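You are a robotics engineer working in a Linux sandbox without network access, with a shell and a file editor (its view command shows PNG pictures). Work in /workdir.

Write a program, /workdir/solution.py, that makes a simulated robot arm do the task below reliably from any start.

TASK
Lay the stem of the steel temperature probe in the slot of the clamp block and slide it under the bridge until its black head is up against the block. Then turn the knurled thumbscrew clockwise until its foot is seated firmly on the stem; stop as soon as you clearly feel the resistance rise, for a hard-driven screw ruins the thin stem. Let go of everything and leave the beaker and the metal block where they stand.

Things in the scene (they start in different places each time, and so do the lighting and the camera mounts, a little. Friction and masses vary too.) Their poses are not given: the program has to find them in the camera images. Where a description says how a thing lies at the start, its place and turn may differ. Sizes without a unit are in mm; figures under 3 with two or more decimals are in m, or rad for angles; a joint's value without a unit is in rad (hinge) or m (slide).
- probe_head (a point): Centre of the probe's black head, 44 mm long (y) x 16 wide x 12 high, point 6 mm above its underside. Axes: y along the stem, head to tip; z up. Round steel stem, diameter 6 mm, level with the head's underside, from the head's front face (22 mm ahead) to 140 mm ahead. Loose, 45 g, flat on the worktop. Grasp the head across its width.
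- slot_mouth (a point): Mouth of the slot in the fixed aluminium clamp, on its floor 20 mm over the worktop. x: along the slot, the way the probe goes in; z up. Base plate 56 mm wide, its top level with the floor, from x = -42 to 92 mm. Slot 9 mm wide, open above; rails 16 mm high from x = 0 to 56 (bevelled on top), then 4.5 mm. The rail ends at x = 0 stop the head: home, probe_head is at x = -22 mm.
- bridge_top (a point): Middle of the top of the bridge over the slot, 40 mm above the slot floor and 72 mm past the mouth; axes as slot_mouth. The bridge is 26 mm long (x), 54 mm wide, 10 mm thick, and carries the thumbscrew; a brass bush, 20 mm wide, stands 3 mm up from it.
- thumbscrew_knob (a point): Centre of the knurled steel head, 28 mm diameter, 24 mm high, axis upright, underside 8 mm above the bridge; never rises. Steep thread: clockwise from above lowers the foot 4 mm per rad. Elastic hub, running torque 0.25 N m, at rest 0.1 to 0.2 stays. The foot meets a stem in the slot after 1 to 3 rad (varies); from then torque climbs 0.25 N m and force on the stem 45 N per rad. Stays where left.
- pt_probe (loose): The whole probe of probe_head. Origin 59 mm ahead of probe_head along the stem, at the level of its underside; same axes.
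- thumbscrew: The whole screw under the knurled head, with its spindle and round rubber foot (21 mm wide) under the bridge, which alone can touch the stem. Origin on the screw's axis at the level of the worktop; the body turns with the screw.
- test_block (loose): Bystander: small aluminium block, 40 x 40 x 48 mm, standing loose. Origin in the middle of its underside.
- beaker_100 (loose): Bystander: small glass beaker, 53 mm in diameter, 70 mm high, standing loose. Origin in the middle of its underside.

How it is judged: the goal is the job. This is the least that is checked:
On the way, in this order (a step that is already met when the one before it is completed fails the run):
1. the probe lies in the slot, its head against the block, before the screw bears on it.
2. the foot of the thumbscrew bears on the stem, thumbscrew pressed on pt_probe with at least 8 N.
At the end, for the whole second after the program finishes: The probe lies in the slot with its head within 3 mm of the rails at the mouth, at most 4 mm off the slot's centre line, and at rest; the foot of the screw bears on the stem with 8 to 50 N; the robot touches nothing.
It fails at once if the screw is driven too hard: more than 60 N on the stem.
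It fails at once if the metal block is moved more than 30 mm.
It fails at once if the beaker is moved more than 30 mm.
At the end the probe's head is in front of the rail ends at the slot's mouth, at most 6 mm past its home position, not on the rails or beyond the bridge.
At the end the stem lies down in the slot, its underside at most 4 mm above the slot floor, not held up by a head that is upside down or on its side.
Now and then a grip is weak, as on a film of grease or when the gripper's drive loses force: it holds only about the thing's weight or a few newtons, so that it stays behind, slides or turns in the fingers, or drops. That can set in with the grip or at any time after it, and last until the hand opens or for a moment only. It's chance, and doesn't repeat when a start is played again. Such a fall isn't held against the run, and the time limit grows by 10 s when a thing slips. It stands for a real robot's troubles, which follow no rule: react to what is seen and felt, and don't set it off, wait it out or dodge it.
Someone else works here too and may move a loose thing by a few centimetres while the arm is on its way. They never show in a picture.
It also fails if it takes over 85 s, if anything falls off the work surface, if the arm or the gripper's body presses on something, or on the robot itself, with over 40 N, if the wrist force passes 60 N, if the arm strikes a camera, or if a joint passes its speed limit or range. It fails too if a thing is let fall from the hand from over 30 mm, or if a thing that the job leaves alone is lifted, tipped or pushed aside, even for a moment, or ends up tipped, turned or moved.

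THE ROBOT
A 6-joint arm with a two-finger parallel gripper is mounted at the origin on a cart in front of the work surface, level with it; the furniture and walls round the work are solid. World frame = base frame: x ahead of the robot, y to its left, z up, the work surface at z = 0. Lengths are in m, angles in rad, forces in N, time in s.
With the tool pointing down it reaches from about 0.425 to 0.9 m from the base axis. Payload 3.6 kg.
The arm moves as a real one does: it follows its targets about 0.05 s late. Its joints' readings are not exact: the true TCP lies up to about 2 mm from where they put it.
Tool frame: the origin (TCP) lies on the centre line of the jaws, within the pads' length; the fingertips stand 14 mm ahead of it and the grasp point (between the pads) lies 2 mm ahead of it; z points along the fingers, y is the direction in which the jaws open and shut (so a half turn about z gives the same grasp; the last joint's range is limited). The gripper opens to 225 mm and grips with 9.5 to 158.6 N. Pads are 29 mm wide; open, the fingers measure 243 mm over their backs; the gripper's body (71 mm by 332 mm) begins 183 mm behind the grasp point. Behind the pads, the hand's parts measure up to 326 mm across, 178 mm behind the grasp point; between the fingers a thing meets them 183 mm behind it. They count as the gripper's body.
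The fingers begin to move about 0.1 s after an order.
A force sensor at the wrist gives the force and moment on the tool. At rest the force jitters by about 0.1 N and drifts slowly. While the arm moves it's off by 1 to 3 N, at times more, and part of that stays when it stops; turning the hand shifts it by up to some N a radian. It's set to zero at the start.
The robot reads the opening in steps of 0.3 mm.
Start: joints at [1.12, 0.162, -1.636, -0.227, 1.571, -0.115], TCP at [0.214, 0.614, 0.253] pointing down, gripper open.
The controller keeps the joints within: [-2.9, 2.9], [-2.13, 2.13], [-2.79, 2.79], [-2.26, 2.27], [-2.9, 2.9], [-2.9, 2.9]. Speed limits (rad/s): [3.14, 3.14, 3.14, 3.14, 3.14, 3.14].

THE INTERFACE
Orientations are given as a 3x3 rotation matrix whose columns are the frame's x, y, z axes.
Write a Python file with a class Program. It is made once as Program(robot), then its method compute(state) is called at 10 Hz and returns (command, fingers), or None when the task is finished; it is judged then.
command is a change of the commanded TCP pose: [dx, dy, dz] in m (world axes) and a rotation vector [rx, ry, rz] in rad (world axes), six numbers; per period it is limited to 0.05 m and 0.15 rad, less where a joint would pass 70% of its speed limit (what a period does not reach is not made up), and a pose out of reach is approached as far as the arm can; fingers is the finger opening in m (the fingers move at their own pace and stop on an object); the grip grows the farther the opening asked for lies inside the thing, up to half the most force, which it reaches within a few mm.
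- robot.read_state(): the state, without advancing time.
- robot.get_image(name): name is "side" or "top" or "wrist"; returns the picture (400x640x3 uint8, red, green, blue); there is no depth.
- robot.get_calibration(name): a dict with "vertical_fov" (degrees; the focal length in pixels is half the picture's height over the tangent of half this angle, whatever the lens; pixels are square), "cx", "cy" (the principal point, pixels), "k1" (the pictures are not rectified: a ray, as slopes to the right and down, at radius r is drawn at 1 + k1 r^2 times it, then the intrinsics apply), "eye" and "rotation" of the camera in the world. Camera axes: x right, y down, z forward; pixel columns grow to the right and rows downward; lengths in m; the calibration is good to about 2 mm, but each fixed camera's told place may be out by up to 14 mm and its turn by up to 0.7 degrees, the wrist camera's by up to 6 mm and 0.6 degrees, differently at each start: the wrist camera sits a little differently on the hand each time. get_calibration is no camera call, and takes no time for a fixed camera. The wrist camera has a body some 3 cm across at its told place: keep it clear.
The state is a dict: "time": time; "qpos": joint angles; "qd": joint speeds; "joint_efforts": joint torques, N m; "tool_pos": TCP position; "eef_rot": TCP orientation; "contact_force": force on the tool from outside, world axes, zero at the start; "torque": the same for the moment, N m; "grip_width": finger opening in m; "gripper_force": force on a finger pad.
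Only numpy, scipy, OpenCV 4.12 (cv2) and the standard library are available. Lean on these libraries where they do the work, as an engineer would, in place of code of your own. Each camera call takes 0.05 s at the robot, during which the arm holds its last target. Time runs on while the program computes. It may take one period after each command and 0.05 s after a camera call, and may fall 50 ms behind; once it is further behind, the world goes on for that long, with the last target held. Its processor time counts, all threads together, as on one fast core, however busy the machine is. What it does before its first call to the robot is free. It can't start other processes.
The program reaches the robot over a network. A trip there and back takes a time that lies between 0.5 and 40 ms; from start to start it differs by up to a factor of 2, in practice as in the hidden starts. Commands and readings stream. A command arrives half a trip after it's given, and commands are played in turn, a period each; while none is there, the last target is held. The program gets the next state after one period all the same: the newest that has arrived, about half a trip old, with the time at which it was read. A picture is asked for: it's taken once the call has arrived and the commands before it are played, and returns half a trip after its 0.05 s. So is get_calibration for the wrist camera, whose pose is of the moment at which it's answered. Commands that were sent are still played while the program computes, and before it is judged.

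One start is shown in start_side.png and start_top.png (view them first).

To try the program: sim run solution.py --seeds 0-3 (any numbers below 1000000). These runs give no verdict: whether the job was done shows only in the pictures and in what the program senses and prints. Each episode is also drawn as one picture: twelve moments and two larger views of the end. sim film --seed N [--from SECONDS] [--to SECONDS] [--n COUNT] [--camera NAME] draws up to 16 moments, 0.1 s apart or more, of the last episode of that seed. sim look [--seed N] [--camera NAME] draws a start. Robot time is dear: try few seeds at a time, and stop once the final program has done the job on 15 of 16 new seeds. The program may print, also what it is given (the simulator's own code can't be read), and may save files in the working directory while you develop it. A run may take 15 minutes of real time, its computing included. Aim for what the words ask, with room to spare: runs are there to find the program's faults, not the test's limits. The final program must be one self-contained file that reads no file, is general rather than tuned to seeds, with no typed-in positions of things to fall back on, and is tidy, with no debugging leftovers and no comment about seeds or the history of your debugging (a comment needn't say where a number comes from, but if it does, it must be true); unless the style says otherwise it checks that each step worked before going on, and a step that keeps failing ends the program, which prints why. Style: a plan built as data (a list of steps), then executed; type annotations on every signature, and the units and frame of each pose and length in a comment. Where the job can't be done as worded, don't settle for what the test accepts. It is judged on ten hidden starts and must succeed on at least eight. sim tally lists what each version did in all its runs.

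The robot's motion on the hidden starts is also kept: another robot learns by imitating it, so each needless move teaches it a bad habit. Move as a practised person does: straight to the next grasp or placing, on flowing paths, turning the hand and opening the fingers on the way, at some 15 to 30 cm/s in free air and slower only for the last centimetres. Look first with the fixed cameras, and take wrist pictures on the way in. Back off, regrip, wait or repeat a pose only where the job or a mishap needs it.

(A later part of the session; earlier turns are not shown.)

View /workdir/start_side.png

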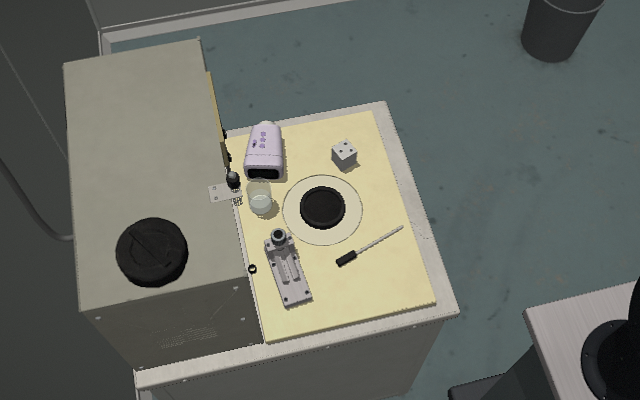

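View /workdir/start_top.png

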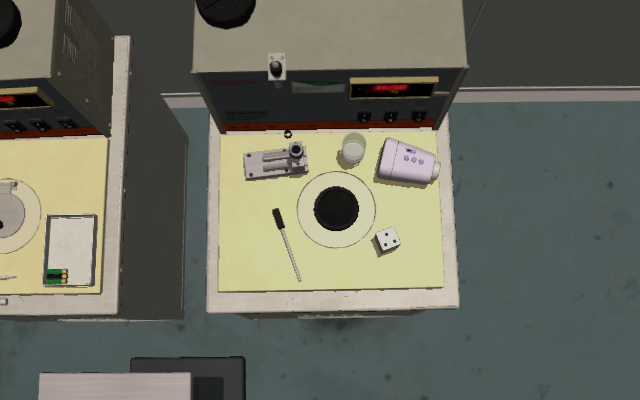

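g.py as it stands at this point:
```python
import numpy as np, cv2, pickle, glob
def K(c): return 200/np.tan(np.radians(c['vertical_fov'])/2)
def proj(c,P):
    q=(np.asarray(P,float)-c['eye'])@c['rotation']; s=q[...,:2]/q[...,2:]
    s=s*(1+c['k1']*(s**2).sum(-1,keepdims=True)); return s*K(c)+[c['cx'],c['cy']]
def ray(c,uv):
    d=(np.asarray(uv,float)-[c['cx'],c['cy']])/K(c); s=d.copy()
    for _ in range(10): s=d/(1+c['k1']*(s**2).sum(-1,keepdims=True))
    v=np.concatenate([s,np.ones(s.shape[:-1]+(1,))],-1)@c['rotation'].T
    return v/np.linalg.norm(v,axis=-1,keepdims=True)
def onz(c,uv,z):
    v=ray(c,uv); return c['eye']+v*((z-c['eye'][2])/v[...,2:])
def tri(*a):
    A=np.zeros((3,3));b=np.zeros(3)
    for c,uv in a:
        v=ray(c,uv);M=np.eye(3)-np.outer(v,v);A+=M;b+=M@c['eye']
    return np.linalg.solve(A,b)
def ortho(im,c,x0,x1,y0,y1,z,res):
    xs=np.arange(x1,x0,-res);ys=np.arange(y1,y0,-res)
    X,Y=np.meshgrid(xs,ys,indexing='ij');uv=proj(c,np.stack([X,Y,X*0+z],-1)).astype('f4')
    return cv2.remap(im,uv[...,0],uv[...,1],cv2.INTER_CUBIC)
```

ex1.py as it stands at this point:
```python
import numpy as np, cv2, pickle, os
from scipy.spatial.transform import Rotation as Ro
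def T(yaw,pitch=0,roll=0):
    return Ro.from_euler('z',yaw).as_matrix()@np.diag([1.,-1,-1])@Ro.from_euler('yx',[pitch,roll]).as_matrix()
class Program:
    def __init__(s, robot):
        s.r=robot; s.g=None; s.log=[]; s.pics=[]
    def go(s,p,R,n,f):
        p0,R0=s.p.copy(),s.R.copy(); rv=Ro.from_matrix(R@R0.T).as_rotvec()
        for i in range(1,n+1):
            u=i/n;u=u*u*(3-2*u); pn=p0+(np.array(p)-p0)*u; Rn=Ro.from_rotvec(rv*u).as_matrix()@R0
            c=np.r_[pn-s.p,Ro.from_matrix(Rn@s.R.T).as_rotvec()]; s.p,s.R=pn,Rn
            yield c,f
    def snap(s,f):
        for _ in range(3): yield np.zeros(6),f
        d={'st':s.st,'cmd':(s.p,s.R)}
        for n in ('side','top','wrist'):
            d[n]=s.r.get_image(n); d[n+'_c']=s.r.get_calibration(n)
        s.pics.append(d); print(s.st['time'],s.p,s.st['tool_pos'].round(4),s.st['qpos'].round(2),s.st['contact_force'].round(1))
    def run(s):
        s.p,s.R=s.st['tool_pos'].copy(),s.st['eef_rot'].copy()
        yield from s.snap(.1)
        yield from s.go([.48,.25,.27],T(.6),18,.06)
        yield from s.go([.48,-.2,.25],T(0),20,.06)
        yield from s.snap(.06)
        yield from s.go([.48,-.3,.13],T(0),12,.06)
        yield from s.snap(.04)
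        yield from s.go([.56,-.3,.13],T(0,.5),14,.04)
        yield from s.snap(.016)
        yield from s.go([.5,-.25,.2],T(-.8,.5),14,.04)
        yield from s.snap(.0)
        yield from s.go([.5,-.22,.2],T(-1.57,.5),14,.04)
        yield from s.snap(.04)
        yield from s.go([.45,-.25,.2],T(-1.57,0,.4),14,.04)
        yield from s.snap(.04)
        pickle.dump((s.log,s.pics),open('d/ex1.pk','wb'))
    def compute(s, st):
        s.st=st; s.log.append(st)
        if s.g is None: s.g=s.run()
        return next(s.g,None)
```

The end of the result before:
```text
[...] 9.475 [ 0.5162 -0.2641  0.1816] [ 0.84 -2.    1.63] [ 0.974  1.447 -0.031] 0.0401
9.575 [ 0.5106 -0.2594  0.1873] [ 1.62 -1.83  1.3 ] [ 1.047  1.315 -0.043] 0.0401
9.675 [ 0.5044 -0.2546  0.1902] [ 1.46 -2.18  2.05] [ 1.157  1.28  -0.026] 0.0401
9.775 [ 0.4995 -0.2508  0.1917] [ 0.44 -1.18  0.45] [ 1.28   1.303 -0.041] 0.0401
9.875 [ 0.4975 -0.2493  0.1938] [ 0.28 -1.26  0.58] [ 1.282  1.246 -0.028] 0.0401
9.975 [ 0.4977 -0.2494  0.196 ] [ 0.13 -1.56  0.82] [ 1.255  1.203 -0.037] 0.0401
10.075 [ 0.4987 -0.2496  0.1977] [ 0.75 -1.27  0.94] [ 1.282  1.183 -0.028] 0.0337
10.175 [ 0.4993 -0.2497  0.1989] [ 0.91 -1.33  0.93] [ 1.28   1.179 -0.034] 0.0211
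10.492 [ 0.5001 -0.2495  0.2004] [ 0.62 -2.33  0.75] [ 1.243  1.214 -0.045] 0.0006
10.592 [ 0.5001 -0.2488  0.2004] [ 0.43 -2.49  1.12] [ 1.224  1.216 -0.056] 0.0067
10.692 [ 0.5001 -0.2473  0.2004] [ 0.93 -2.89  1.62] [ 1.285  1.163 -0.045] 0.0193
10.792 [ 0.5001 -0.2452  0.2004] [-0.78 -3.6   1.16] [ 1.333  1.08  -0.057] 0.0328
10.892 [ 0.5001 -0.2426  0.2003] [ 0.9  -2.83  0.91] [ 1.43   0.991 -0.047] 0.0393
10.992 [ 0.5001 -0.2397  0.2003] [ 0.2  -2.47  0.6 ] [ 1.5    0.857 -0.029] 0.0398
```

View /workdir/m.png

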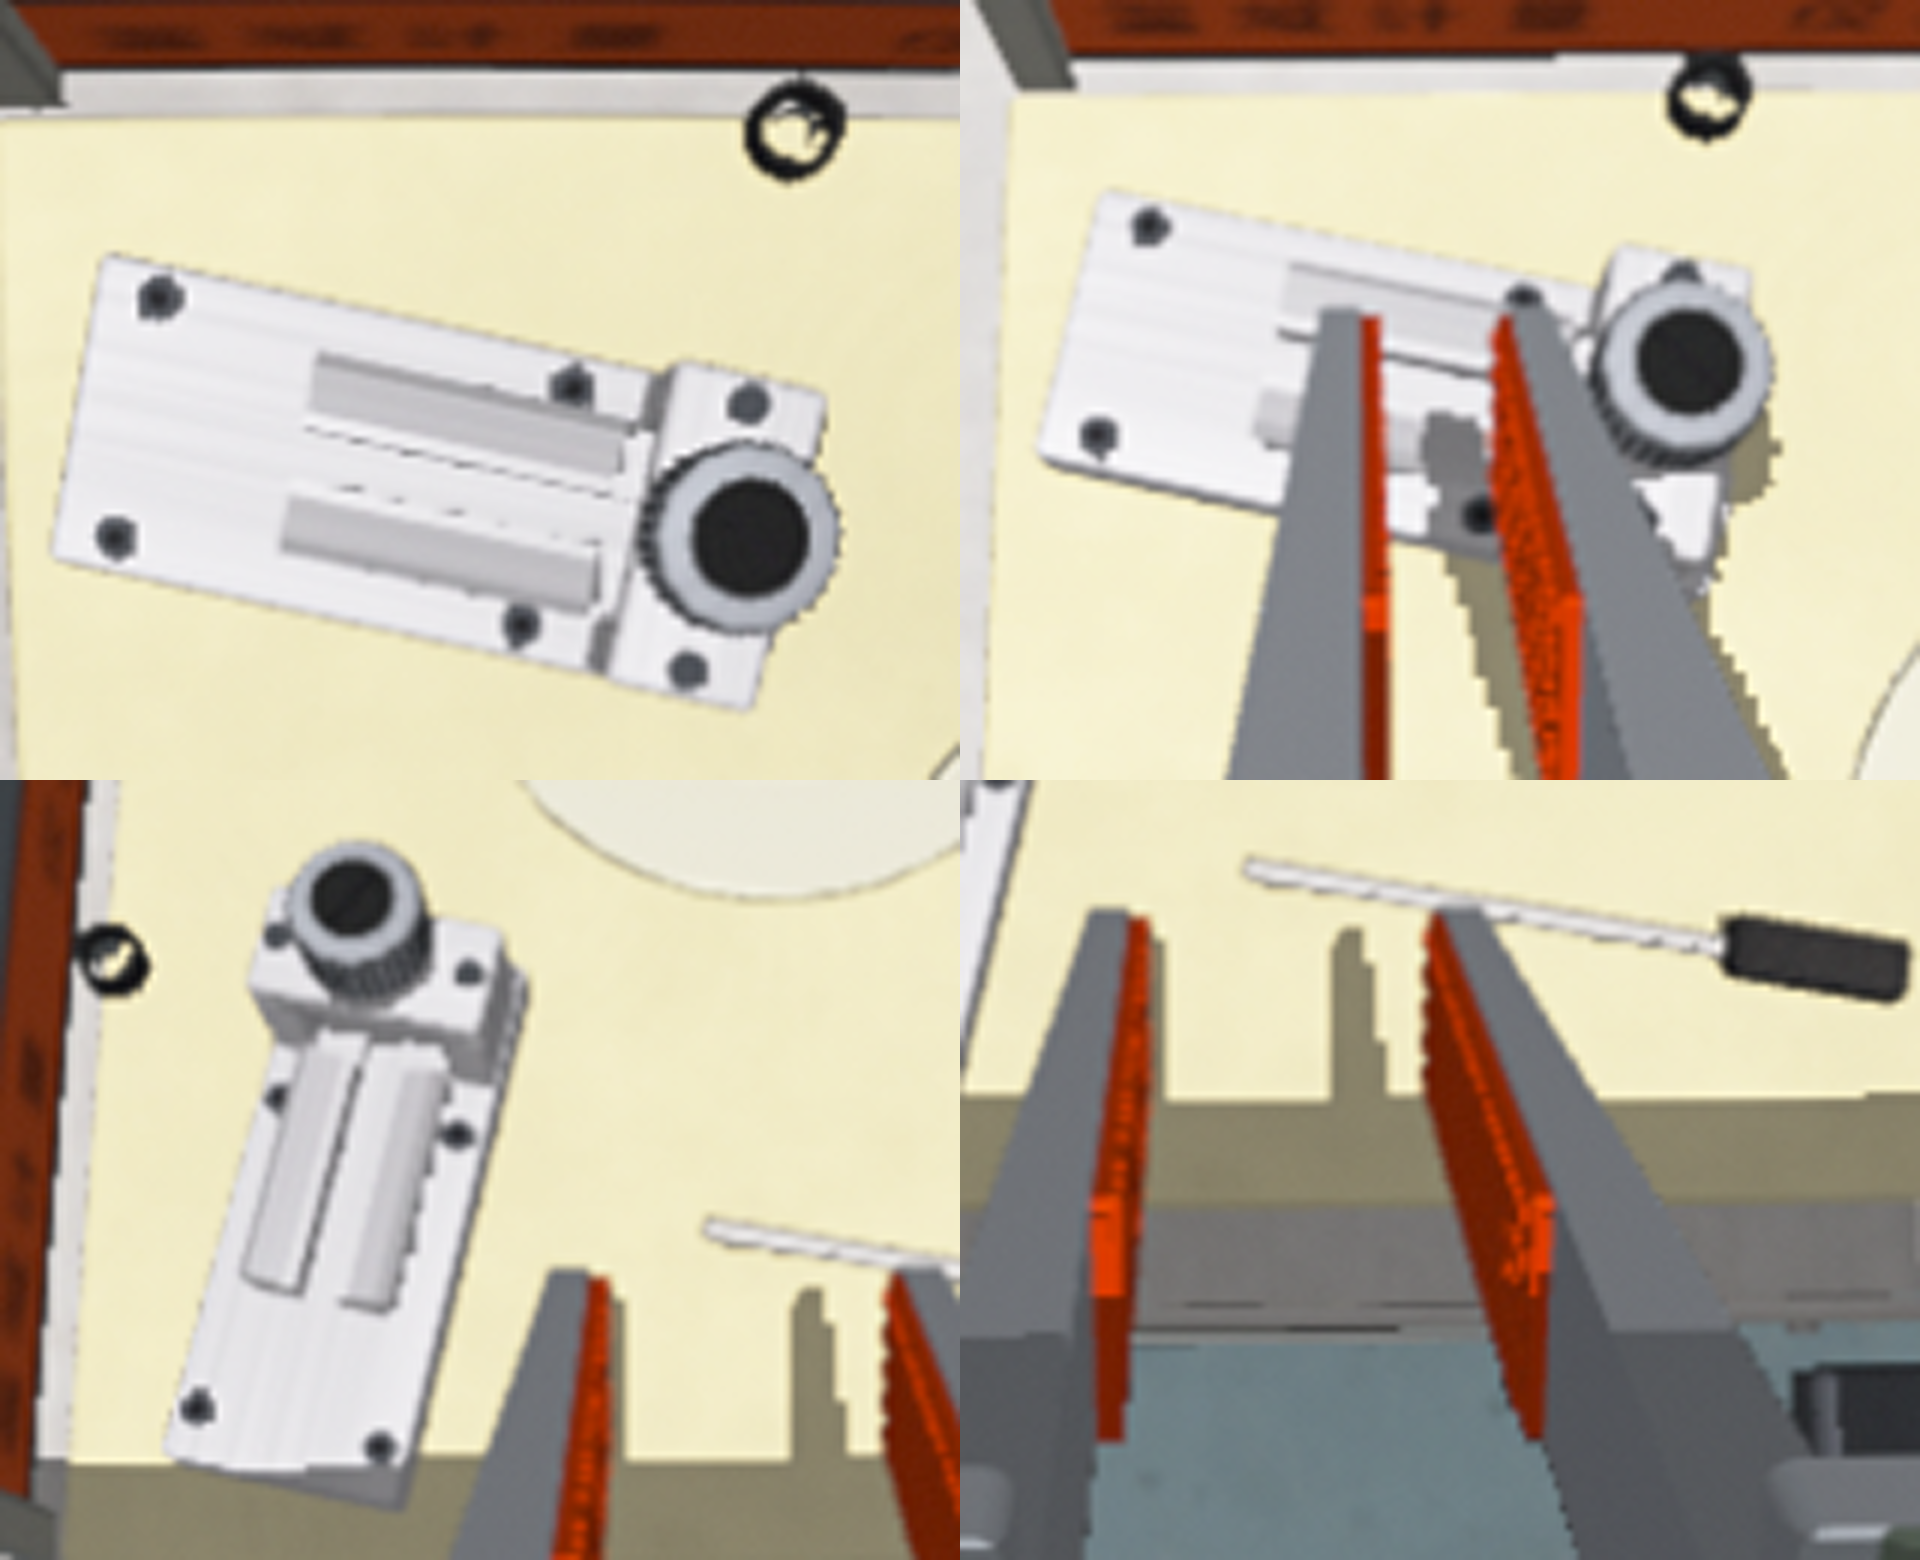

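```bash
cd /workdir; python3 - <<'E'
s=open('ex1.py').read()
a=s.index("        yield from s.snap(.1)");b=s.index("        pickle.dump")
s=s[:a]+'''        yield from s.snap(.225)
        yield from s.go([.48,.25,.27],T(.6),18,.2)
        yield from s.go([.48,-.2,.25],T(0),20,.2)
        yield from s.snap(.2)
        for p,R,f in [([.52,-.3,.33],T(0,.35),.16),([.56,-.3,.13],T(.5,.45),.13),([.56,-.3,.13],T(-.5,.45),.1),([.46,-.3,.10],T(0),.1),([.47,-.25,.16],T(.8),.1),([.47,-.25,.16],T(-.8),.07),([.55,-.2,.14],T(-1.57,0,.5),.04),([.58,-.19,.07],T(-1.7,0,.55),.016),([.46,-.2,.2],T(-2.3),.1)]:
            yield from s.go(p,R,14,f)
            for _ in range(3): yield np.zeros(6),f
            yield from s.snap(f)
'''+s[b:].replace('ex1.pk','ex2.pk')
open('ex2.py','w').write(s)
E
sim run ex2.py --seeds 0; python3 -c "
from g import *
log,P=pickle.load(open('d/ex2.pk','rb'))
I=[d['wrist'][...,::-1] for d in P];I+=[I[0]*0]
cv2.imwrite('m.png',np.vstack([np.hstack(I[i:i+3]) for i in range(0,12,3)]))"
```

View /workdir/m.png

```text
seed 0: ran (26.17 s, 0.05 s of it while the program computed)
  peaks (forces smoothed over 0.04 s; joint_speed as a share of its limit): {'wrist_N': 3.96, 'joint_speed': 0.7}
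  printed:
    0.2917 [0.21407427 0.61347253 0.25204678] [0.2141 0.6135 0.252 ] [ 1.12  0.16 -1.64 -0.23  1.57 -0.12] [ 0.1 -0.1  0.2]
    4.6083 [ 0.48 -0.2   0.25] [ 0.4796 -0.1998  0.2503] [-0.54 -0.14 -1.95 -0.24  1.57 -0.54] [ 0.9 -0.8  0.3]
    6.8333 [ 0.52 -0.3   0.33] [ 0.5201 -0.2998  0.3315] [-0.81 -0.19 -1.99 -0.48  1.82 -0.77] [ 0.8 -0.7  0.7]
    9.05 [ 0.56 -0.3   0.13] [ 0.5599 -0.2995  0.1301] [-0.87  0.21 -2.2  -0.94  2.01 -1.35] [ 0.7 -0.5  0.8]
    11.275 [ 0.56 -0.3   0.13] [ 0.5601 -0.2997  0.1305] [-0.65  0.32 -2.48 -1.68  1.64 -0.13] [ 0.6 -1.6  0.7]
    13.4917 [ 0.46 -0.3   0.1 ] [ 0.4601 -0.2997  0.1004] [-0.71  0.11 -2.2  -0.74  1.57 -0.71] [ 0.7 -0.9  0.2]
    15.7083 [ 0.47 -0.25  0.16] [ 0.47   -0.2499  0.1606] [-0.63 -0.03 -2.13 -0.53  1.57 -1.43] [ 0.6 -0.1  0.3]
    17.9333 [ 0.47 -0.25  0.16] [ 0.4701 -0.2497  0.1606] [-0.63 -0.03 -2.13 -0.53  1.57  0.1 ] [ 0.8 -1.9  0.2]
    20.15 [ 0.55 -0.2   0.14] [ 0.5501 -0.1999  0.1406] [-0.67  0.2  -2.62 -1.65  1.87  0.89] [ 0.2 -2.6  0.6]
    22.3667 [ 0.58 -0.19  0.07] [ 0.5811 -0.1903  0.0721] [-0.58  0.68 -2.65 -2.26  1.8   1.11] [-0.1 -2.   0.5]
    24.5917 [ 0.46 -0.2   0.2 ] [ 0.4612 -0.2004  0.2018] [-0.56 -0.15 -2.1  -0.38  1.57  1.67] [-0.8 -2.1  0.5]
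seed 0 drawn, picture: /workdir/pics/film_3_0.png
1 run
```

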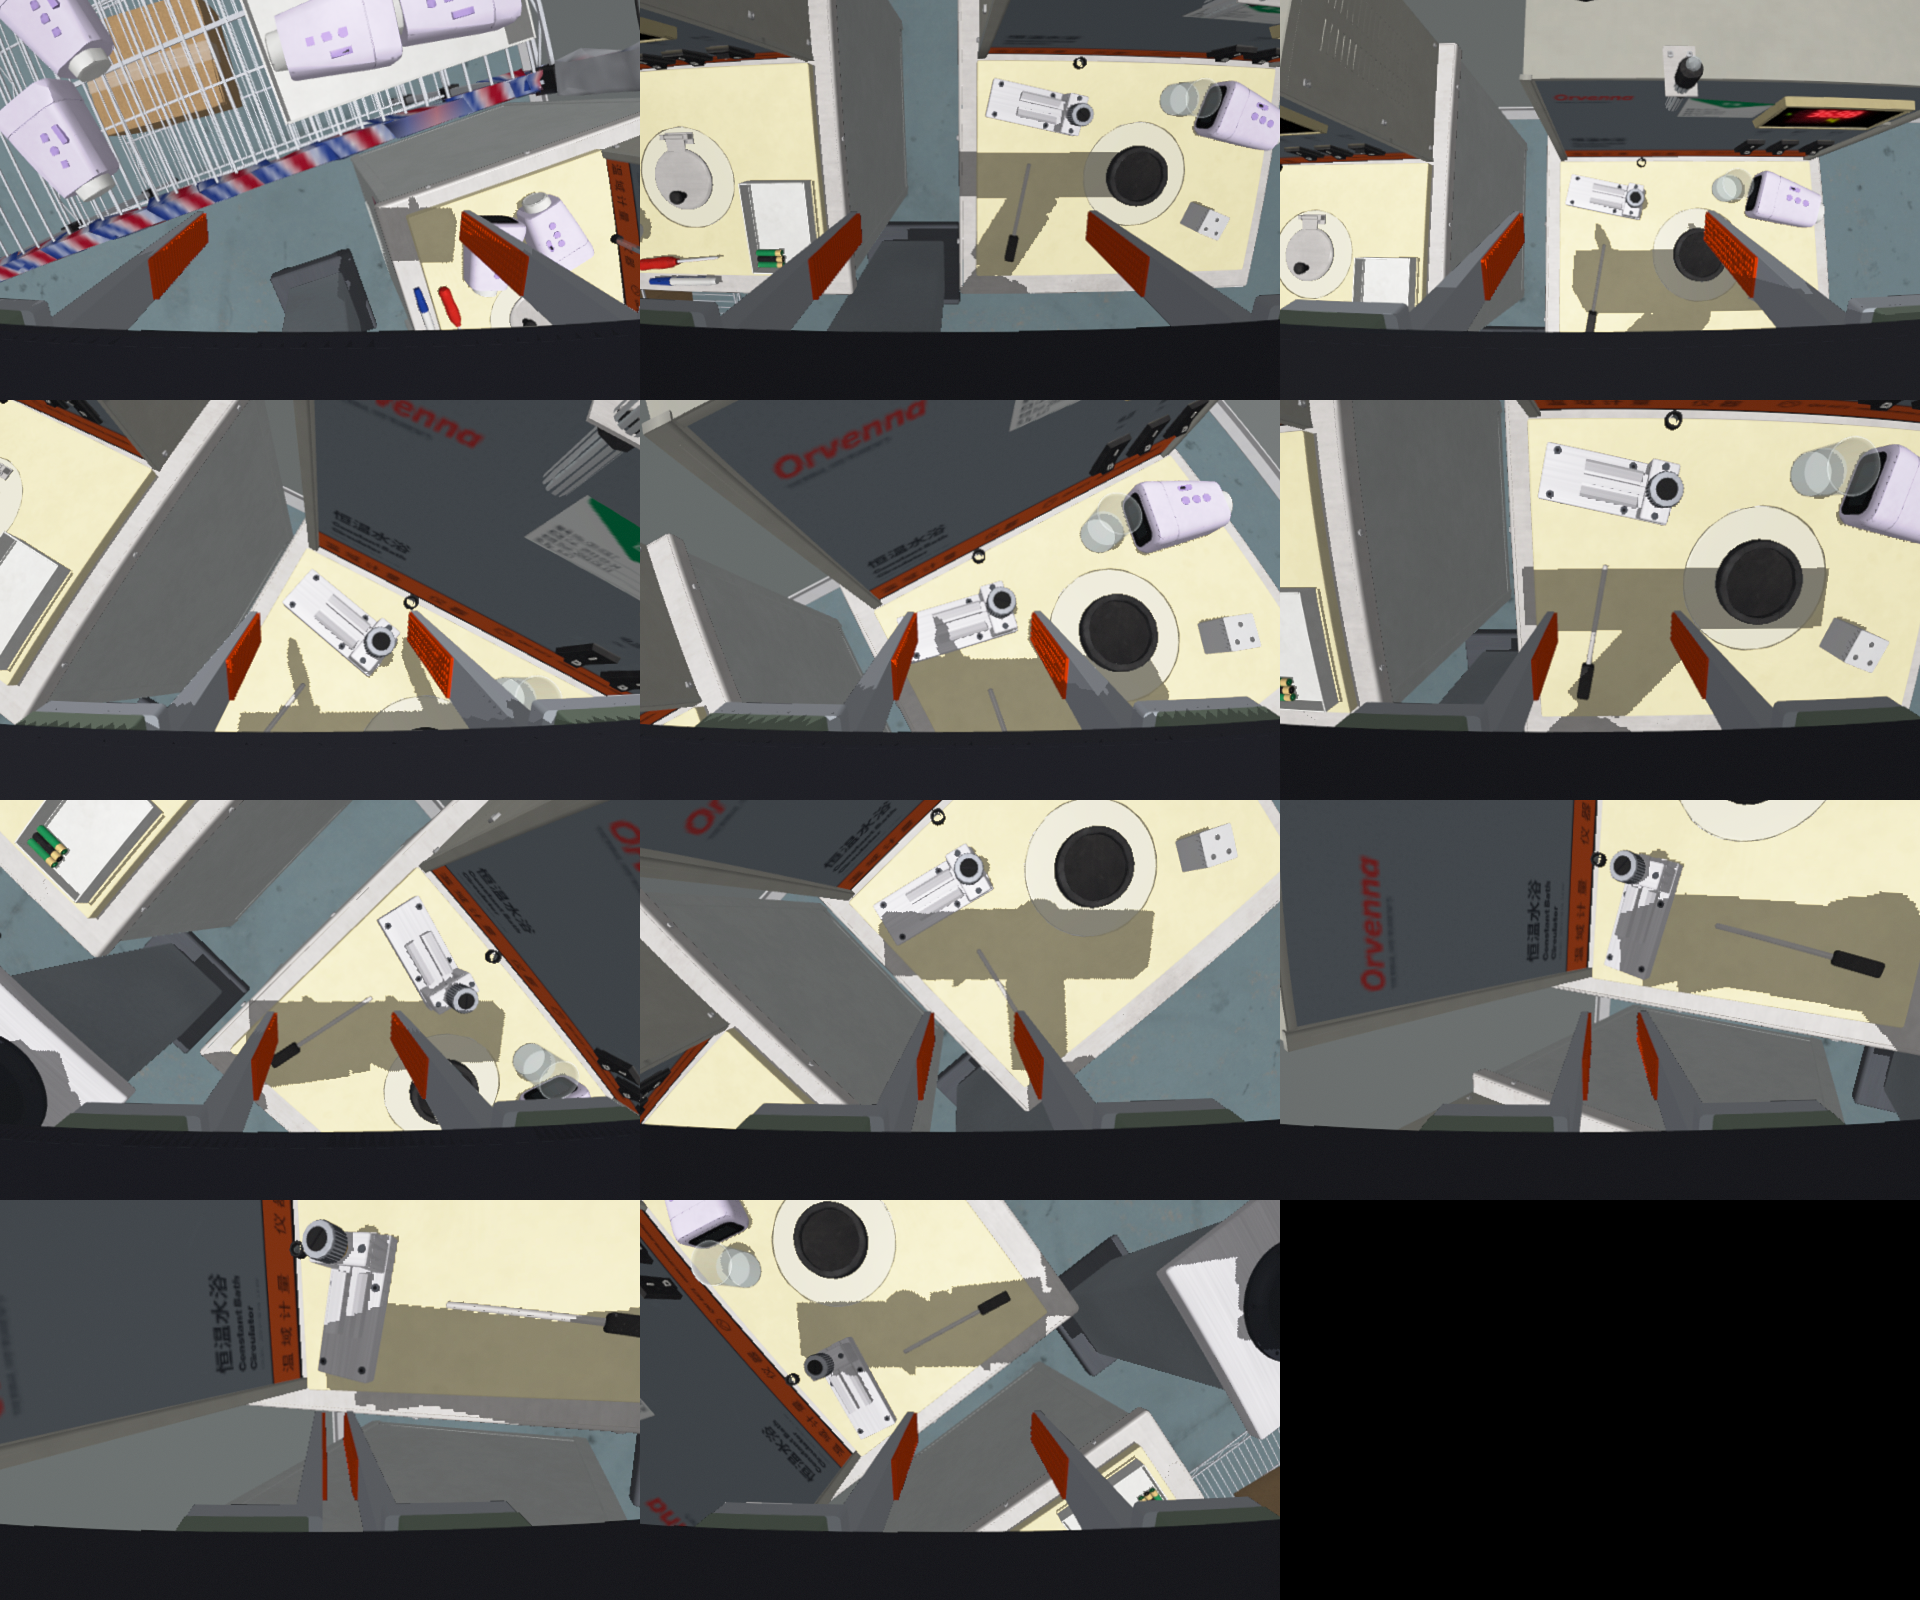

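```bash
cd /workdir; cat > ba.py <<'E'
from g import *
from scipy.optimize import least_squares
from scipy.spatial.transform import Rotation as Ro
P=pickle.load(open('d/ex2.pk','rb'))[1][1:]+pickle.load(open('d/ex1.pk','rb'))[1][1:]
def blobs(im):
    g=im.max(2).astype('f4'); out=[]
    for k,lo,hi in ((13,5,90),(31,70,600)):
        bg=cv2.morphologyEx(g,cv2.MORPH_CLOSE,cv2.getStructuringElement(cv2.MORPH_ELLIPSE,(k,k)))
        d=1-g/np.maximum(bg,1)
        n,L,S,C=cv2.connectedComponentsWithStats((d>(.42 if k==13 else .55)).astype('u1'))
        out.append(np.array([C[i] for i in range(1,n) if lo<=S[i,4]<=hi and S[i,4]>.55*S[i,2]*S[i,3] and max(S[i,2:4])<1.7*min(S[i,2:4])]).reshape(-1,2))
    return out
c=P[4]['wrist_c']
uv=np.array([(277,52),(270,94),(357,54),(350,109),(384,66),(378,116),(386,89)],float)
P0=pickle.load(open('d/ex1.pk','rb'))[1][2]
uv=np.array([(160,298),(116,538),(572,386),(521,625),(748,403),(688,670),(750,538)])/6+[255,25]-.42
X=np.array([onz(P0['wrist_c'],u,z) for u,z in zip(uv,[.021]*4+[.061]*2+[.092])])
B=[blobs(d['wrist']) for d in P]
st=P[0]['st'];w=P[0]['wrist_c'];t0=st['eef_rot'].T@(w['eye']-st['tool_pos']);R0=st['eef_rot'].T@w['rotation']
def cam(d,x):
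    c=dict(d['wrist_c']);Rt=c['rotation']@R0.T
    c['eye']=c['eye']+Rt@x[:3];c['rotation']=Rt@Ro.from_rotvec(x[3:6]).as_matrix()@R0;return c
x=np.r_[np.zeros(6),X.ravel()]
for gate in (12,8,4,2,1.5):
    obs=[]
    for i,d in enumerate(P):
        u=proj(cam(d,x),x[6:].reshape(-1,3))
        for j in range(7):
            b=B[i][j==6]
            if len(b):
                e=np.linalg.norm(b-u[j],axis=1)
                if e.min()<gate: obs.append((i,j,b[e.argmin()]))
    o=least_squares(lambda x:np.concatenate([proj(cam(P[i],x),x[6+3*j:9+3*j])-b for i,j,b in obs]),x,loss='soft_l1',f_scale=.5,x_scale=1e-3);x=o.x
    print(len(obs),o.fun.std(),x[:6].round(4))
X=x[6:].reshape(-1,3);print(X.round(4))
ax=X[2:4].mean(0)-X[:2].mean(0);yaw=np.arctan2(ax[1],ax[0]);Rz=Ro.from_euler('z',yaw).as_matrix()
print(yaw,((X-X[6]*[1,1,0])@Rz*1000+[72,0,0]).round(1))
print(t0+x[:3],Ro.from_rotvec(x[3:6]).as_matrix()@R0)
C=[cam(d,x) for d in P]
pickle.dump((P,C),open('d/ba.pk','wb'))
z=lambda im,x,y,w,h,f:cv2.resize(im[y:y+h,x:x+w,::-1],None,fx=f,fy=f,interpolation=cv2.INTER_CUBIC)
cv2.imwrite('m.png',np.vstack([np.hstack([z(P[1]['wrist'],220,20,320,200,3),z(P[2]['wrist'],230,0,320,200,3)]),np.hstack([z(P[3]['wrist'],0,30,320,200,3),z(P[7]['wrist'],0,80,320,200,3)])]))
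E
python3 ba.py
```

View /workdir/m.png

```text
95 0.1893916688192175 [ 0.0047 -0.0032  0.0032 -0.01    0.0025  0.0052]
95 0.1893916688192175 [ 0.0047 -0.0032  0.0032 -0.01    0.0025  0.0052]
95 0.1893916688192175 [ 0.0047 -0.0032  0.0032 -0.01    0.0025  0.0052]
95 0.1893916688192175 [ 0.0047 -0.0032  0.0032 -0.01    0.0025  0.0052]
95 0.1893916688192175 [ 0.0047 -0.0032  0.0032 -0.01    0.0025  0.0052]
[[ 0.6199 -0.2467  0.0217]
 [ 0.578  -0.2374  0.0211]
 [ 0.6045 -0.3208  0.023 ]
 [ 0.562  -0.3116  0.0211]
 [ 0.5989 -0.3461  0.0613]
 [ 0.5559 -0.3372  0.061 ]
 [ 0.5773 -0.3417  0.093 ]]
-1.7794458397915591 [[-29.8  22.   21.7]
 [-30.2 -21.   21.1]
 [ 45.9  22.3  23. ]
 [ 45.7 -21.2  21.1]
 [ 71.8  22.1  61.3]
 [ 72.  -21.9  61. ]
 [ 72.    0.   93. ]]
[ 0.0968259  -0.01134449 -0.2786049 ] [[-0.00512841 -0.97467472 -0.22356851]
 [ 0.99992963 -0.00738989  0.00927992]
 [-0.01069705 -0.22350519  0.97464404]]
```

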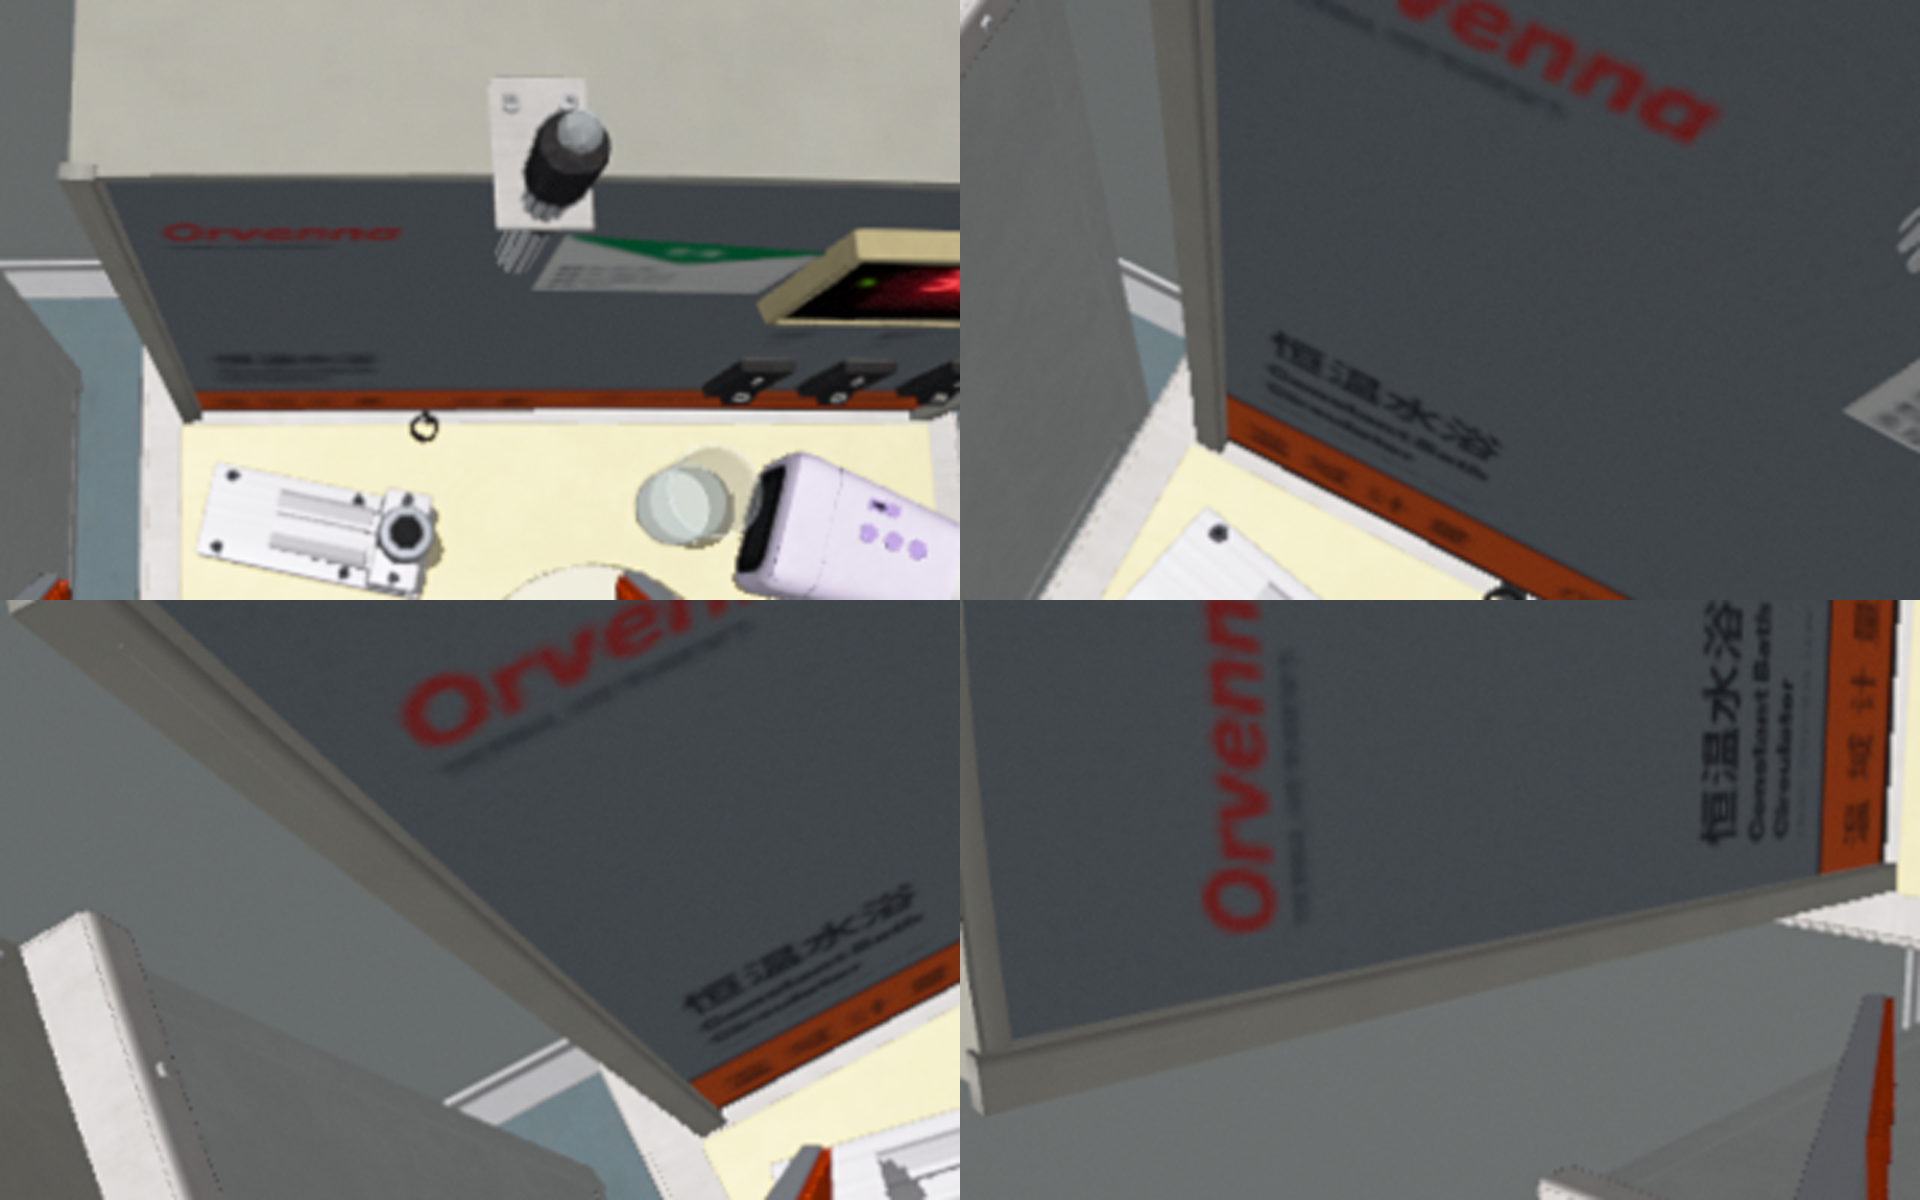

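```bash
cd /workdir; cat > m1.py <<'E'
from g import *
P,C=pickle.load(open('d/ba.pk','rb'))
a=lambda u,v:(C[1],np.array([u,v])/3+[220,20]-.33)
b=lambda u,v:(C[2],np.array([u-960,v])/3+[230,0]-.33)
c=lambda u,v:(C[3],np.array([u,v-600])/3+[0,30]-.33)
d=lambda u,v:(C[7],np.array([u-960,v-600])/3+[0,80]-.33)
print('post top outer',tri(a(59,180),c(12,612),d(985,1113)))
print('post foot outer',tri(a(187,422),b(1200,445),c(705,1137),d(1897,890)))
print('post foot inner',tri(a(203,419),b(1225,448),c(725,1123),d(1897,865)))
print('panel top',tri(a(106,180),d(1012,1040)))
print('stripe top',tri(a(195,392),b(1228,393),c(688,1083),d(1818,873)))
print('stripe bot',tri(a(203,410),b(1228,441),c(718,1108),d(1883,862)))
for u in [(497,229),(594,229),(490,80)]: print('bracket',onz(*a(*u),.305))
print('display',onz(*a(860,230),.27),onz(*a(860,230),.25))
print('ball',onz(*a(580,128),.365))
print('neighbour',[onz(C[1],u,0) for u in [(152,160),(170,45)]])
z=lambda im,x,y,w,h,f:cv2.resize(im[y:y+h,x:x+w,::-1],None,fx=f,fy=f,interpolation=cv2.INTER_NEAREST)
cv2.imwrite('m.png',np.vstack([np.hstack([z(P[i]['wrist'],x,200,110,110,6) for i,x in r]) for r in [((0,140),(0,430),(8,285)),((4,220),(4,365),(3,210))]]))
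E
python3 m1.py
```

View /workdir/m.png

```text
post top outer [ 0.65907025 -0.21449186  0.32789881]
post foot outer [ 0.65853171 -0.21555679 -0.00697698]
post foot inner [ 0.66205471 -0.22535874 -0.01141518]
panel top [ 0.66211425 -0.22695455  0.32063827]
stripe top [ 0.66422841 -0.22694228  0.04854117]
stripe bot [ 0.66644854 -0.22604967 -0.00694514]
bracket [ 0.65200624 -0.35237274  0.305     ]
bracket [ 0.65218624 -0.38451935  0.305     ]
bracket [ 0.70524083 -0.35214751  0.305     ]
display [ 0.66819242 -0.49596485  0.27      ] [ 0.6768117  -0.50764349  0.25      ]
ball [ 0.65563694 -0.36426584  0.365     ]
neighbour [array([0.66086338, 0.02787586, 0.        ]), array([0.89464172, 0.00878163, 0.        ])]
```

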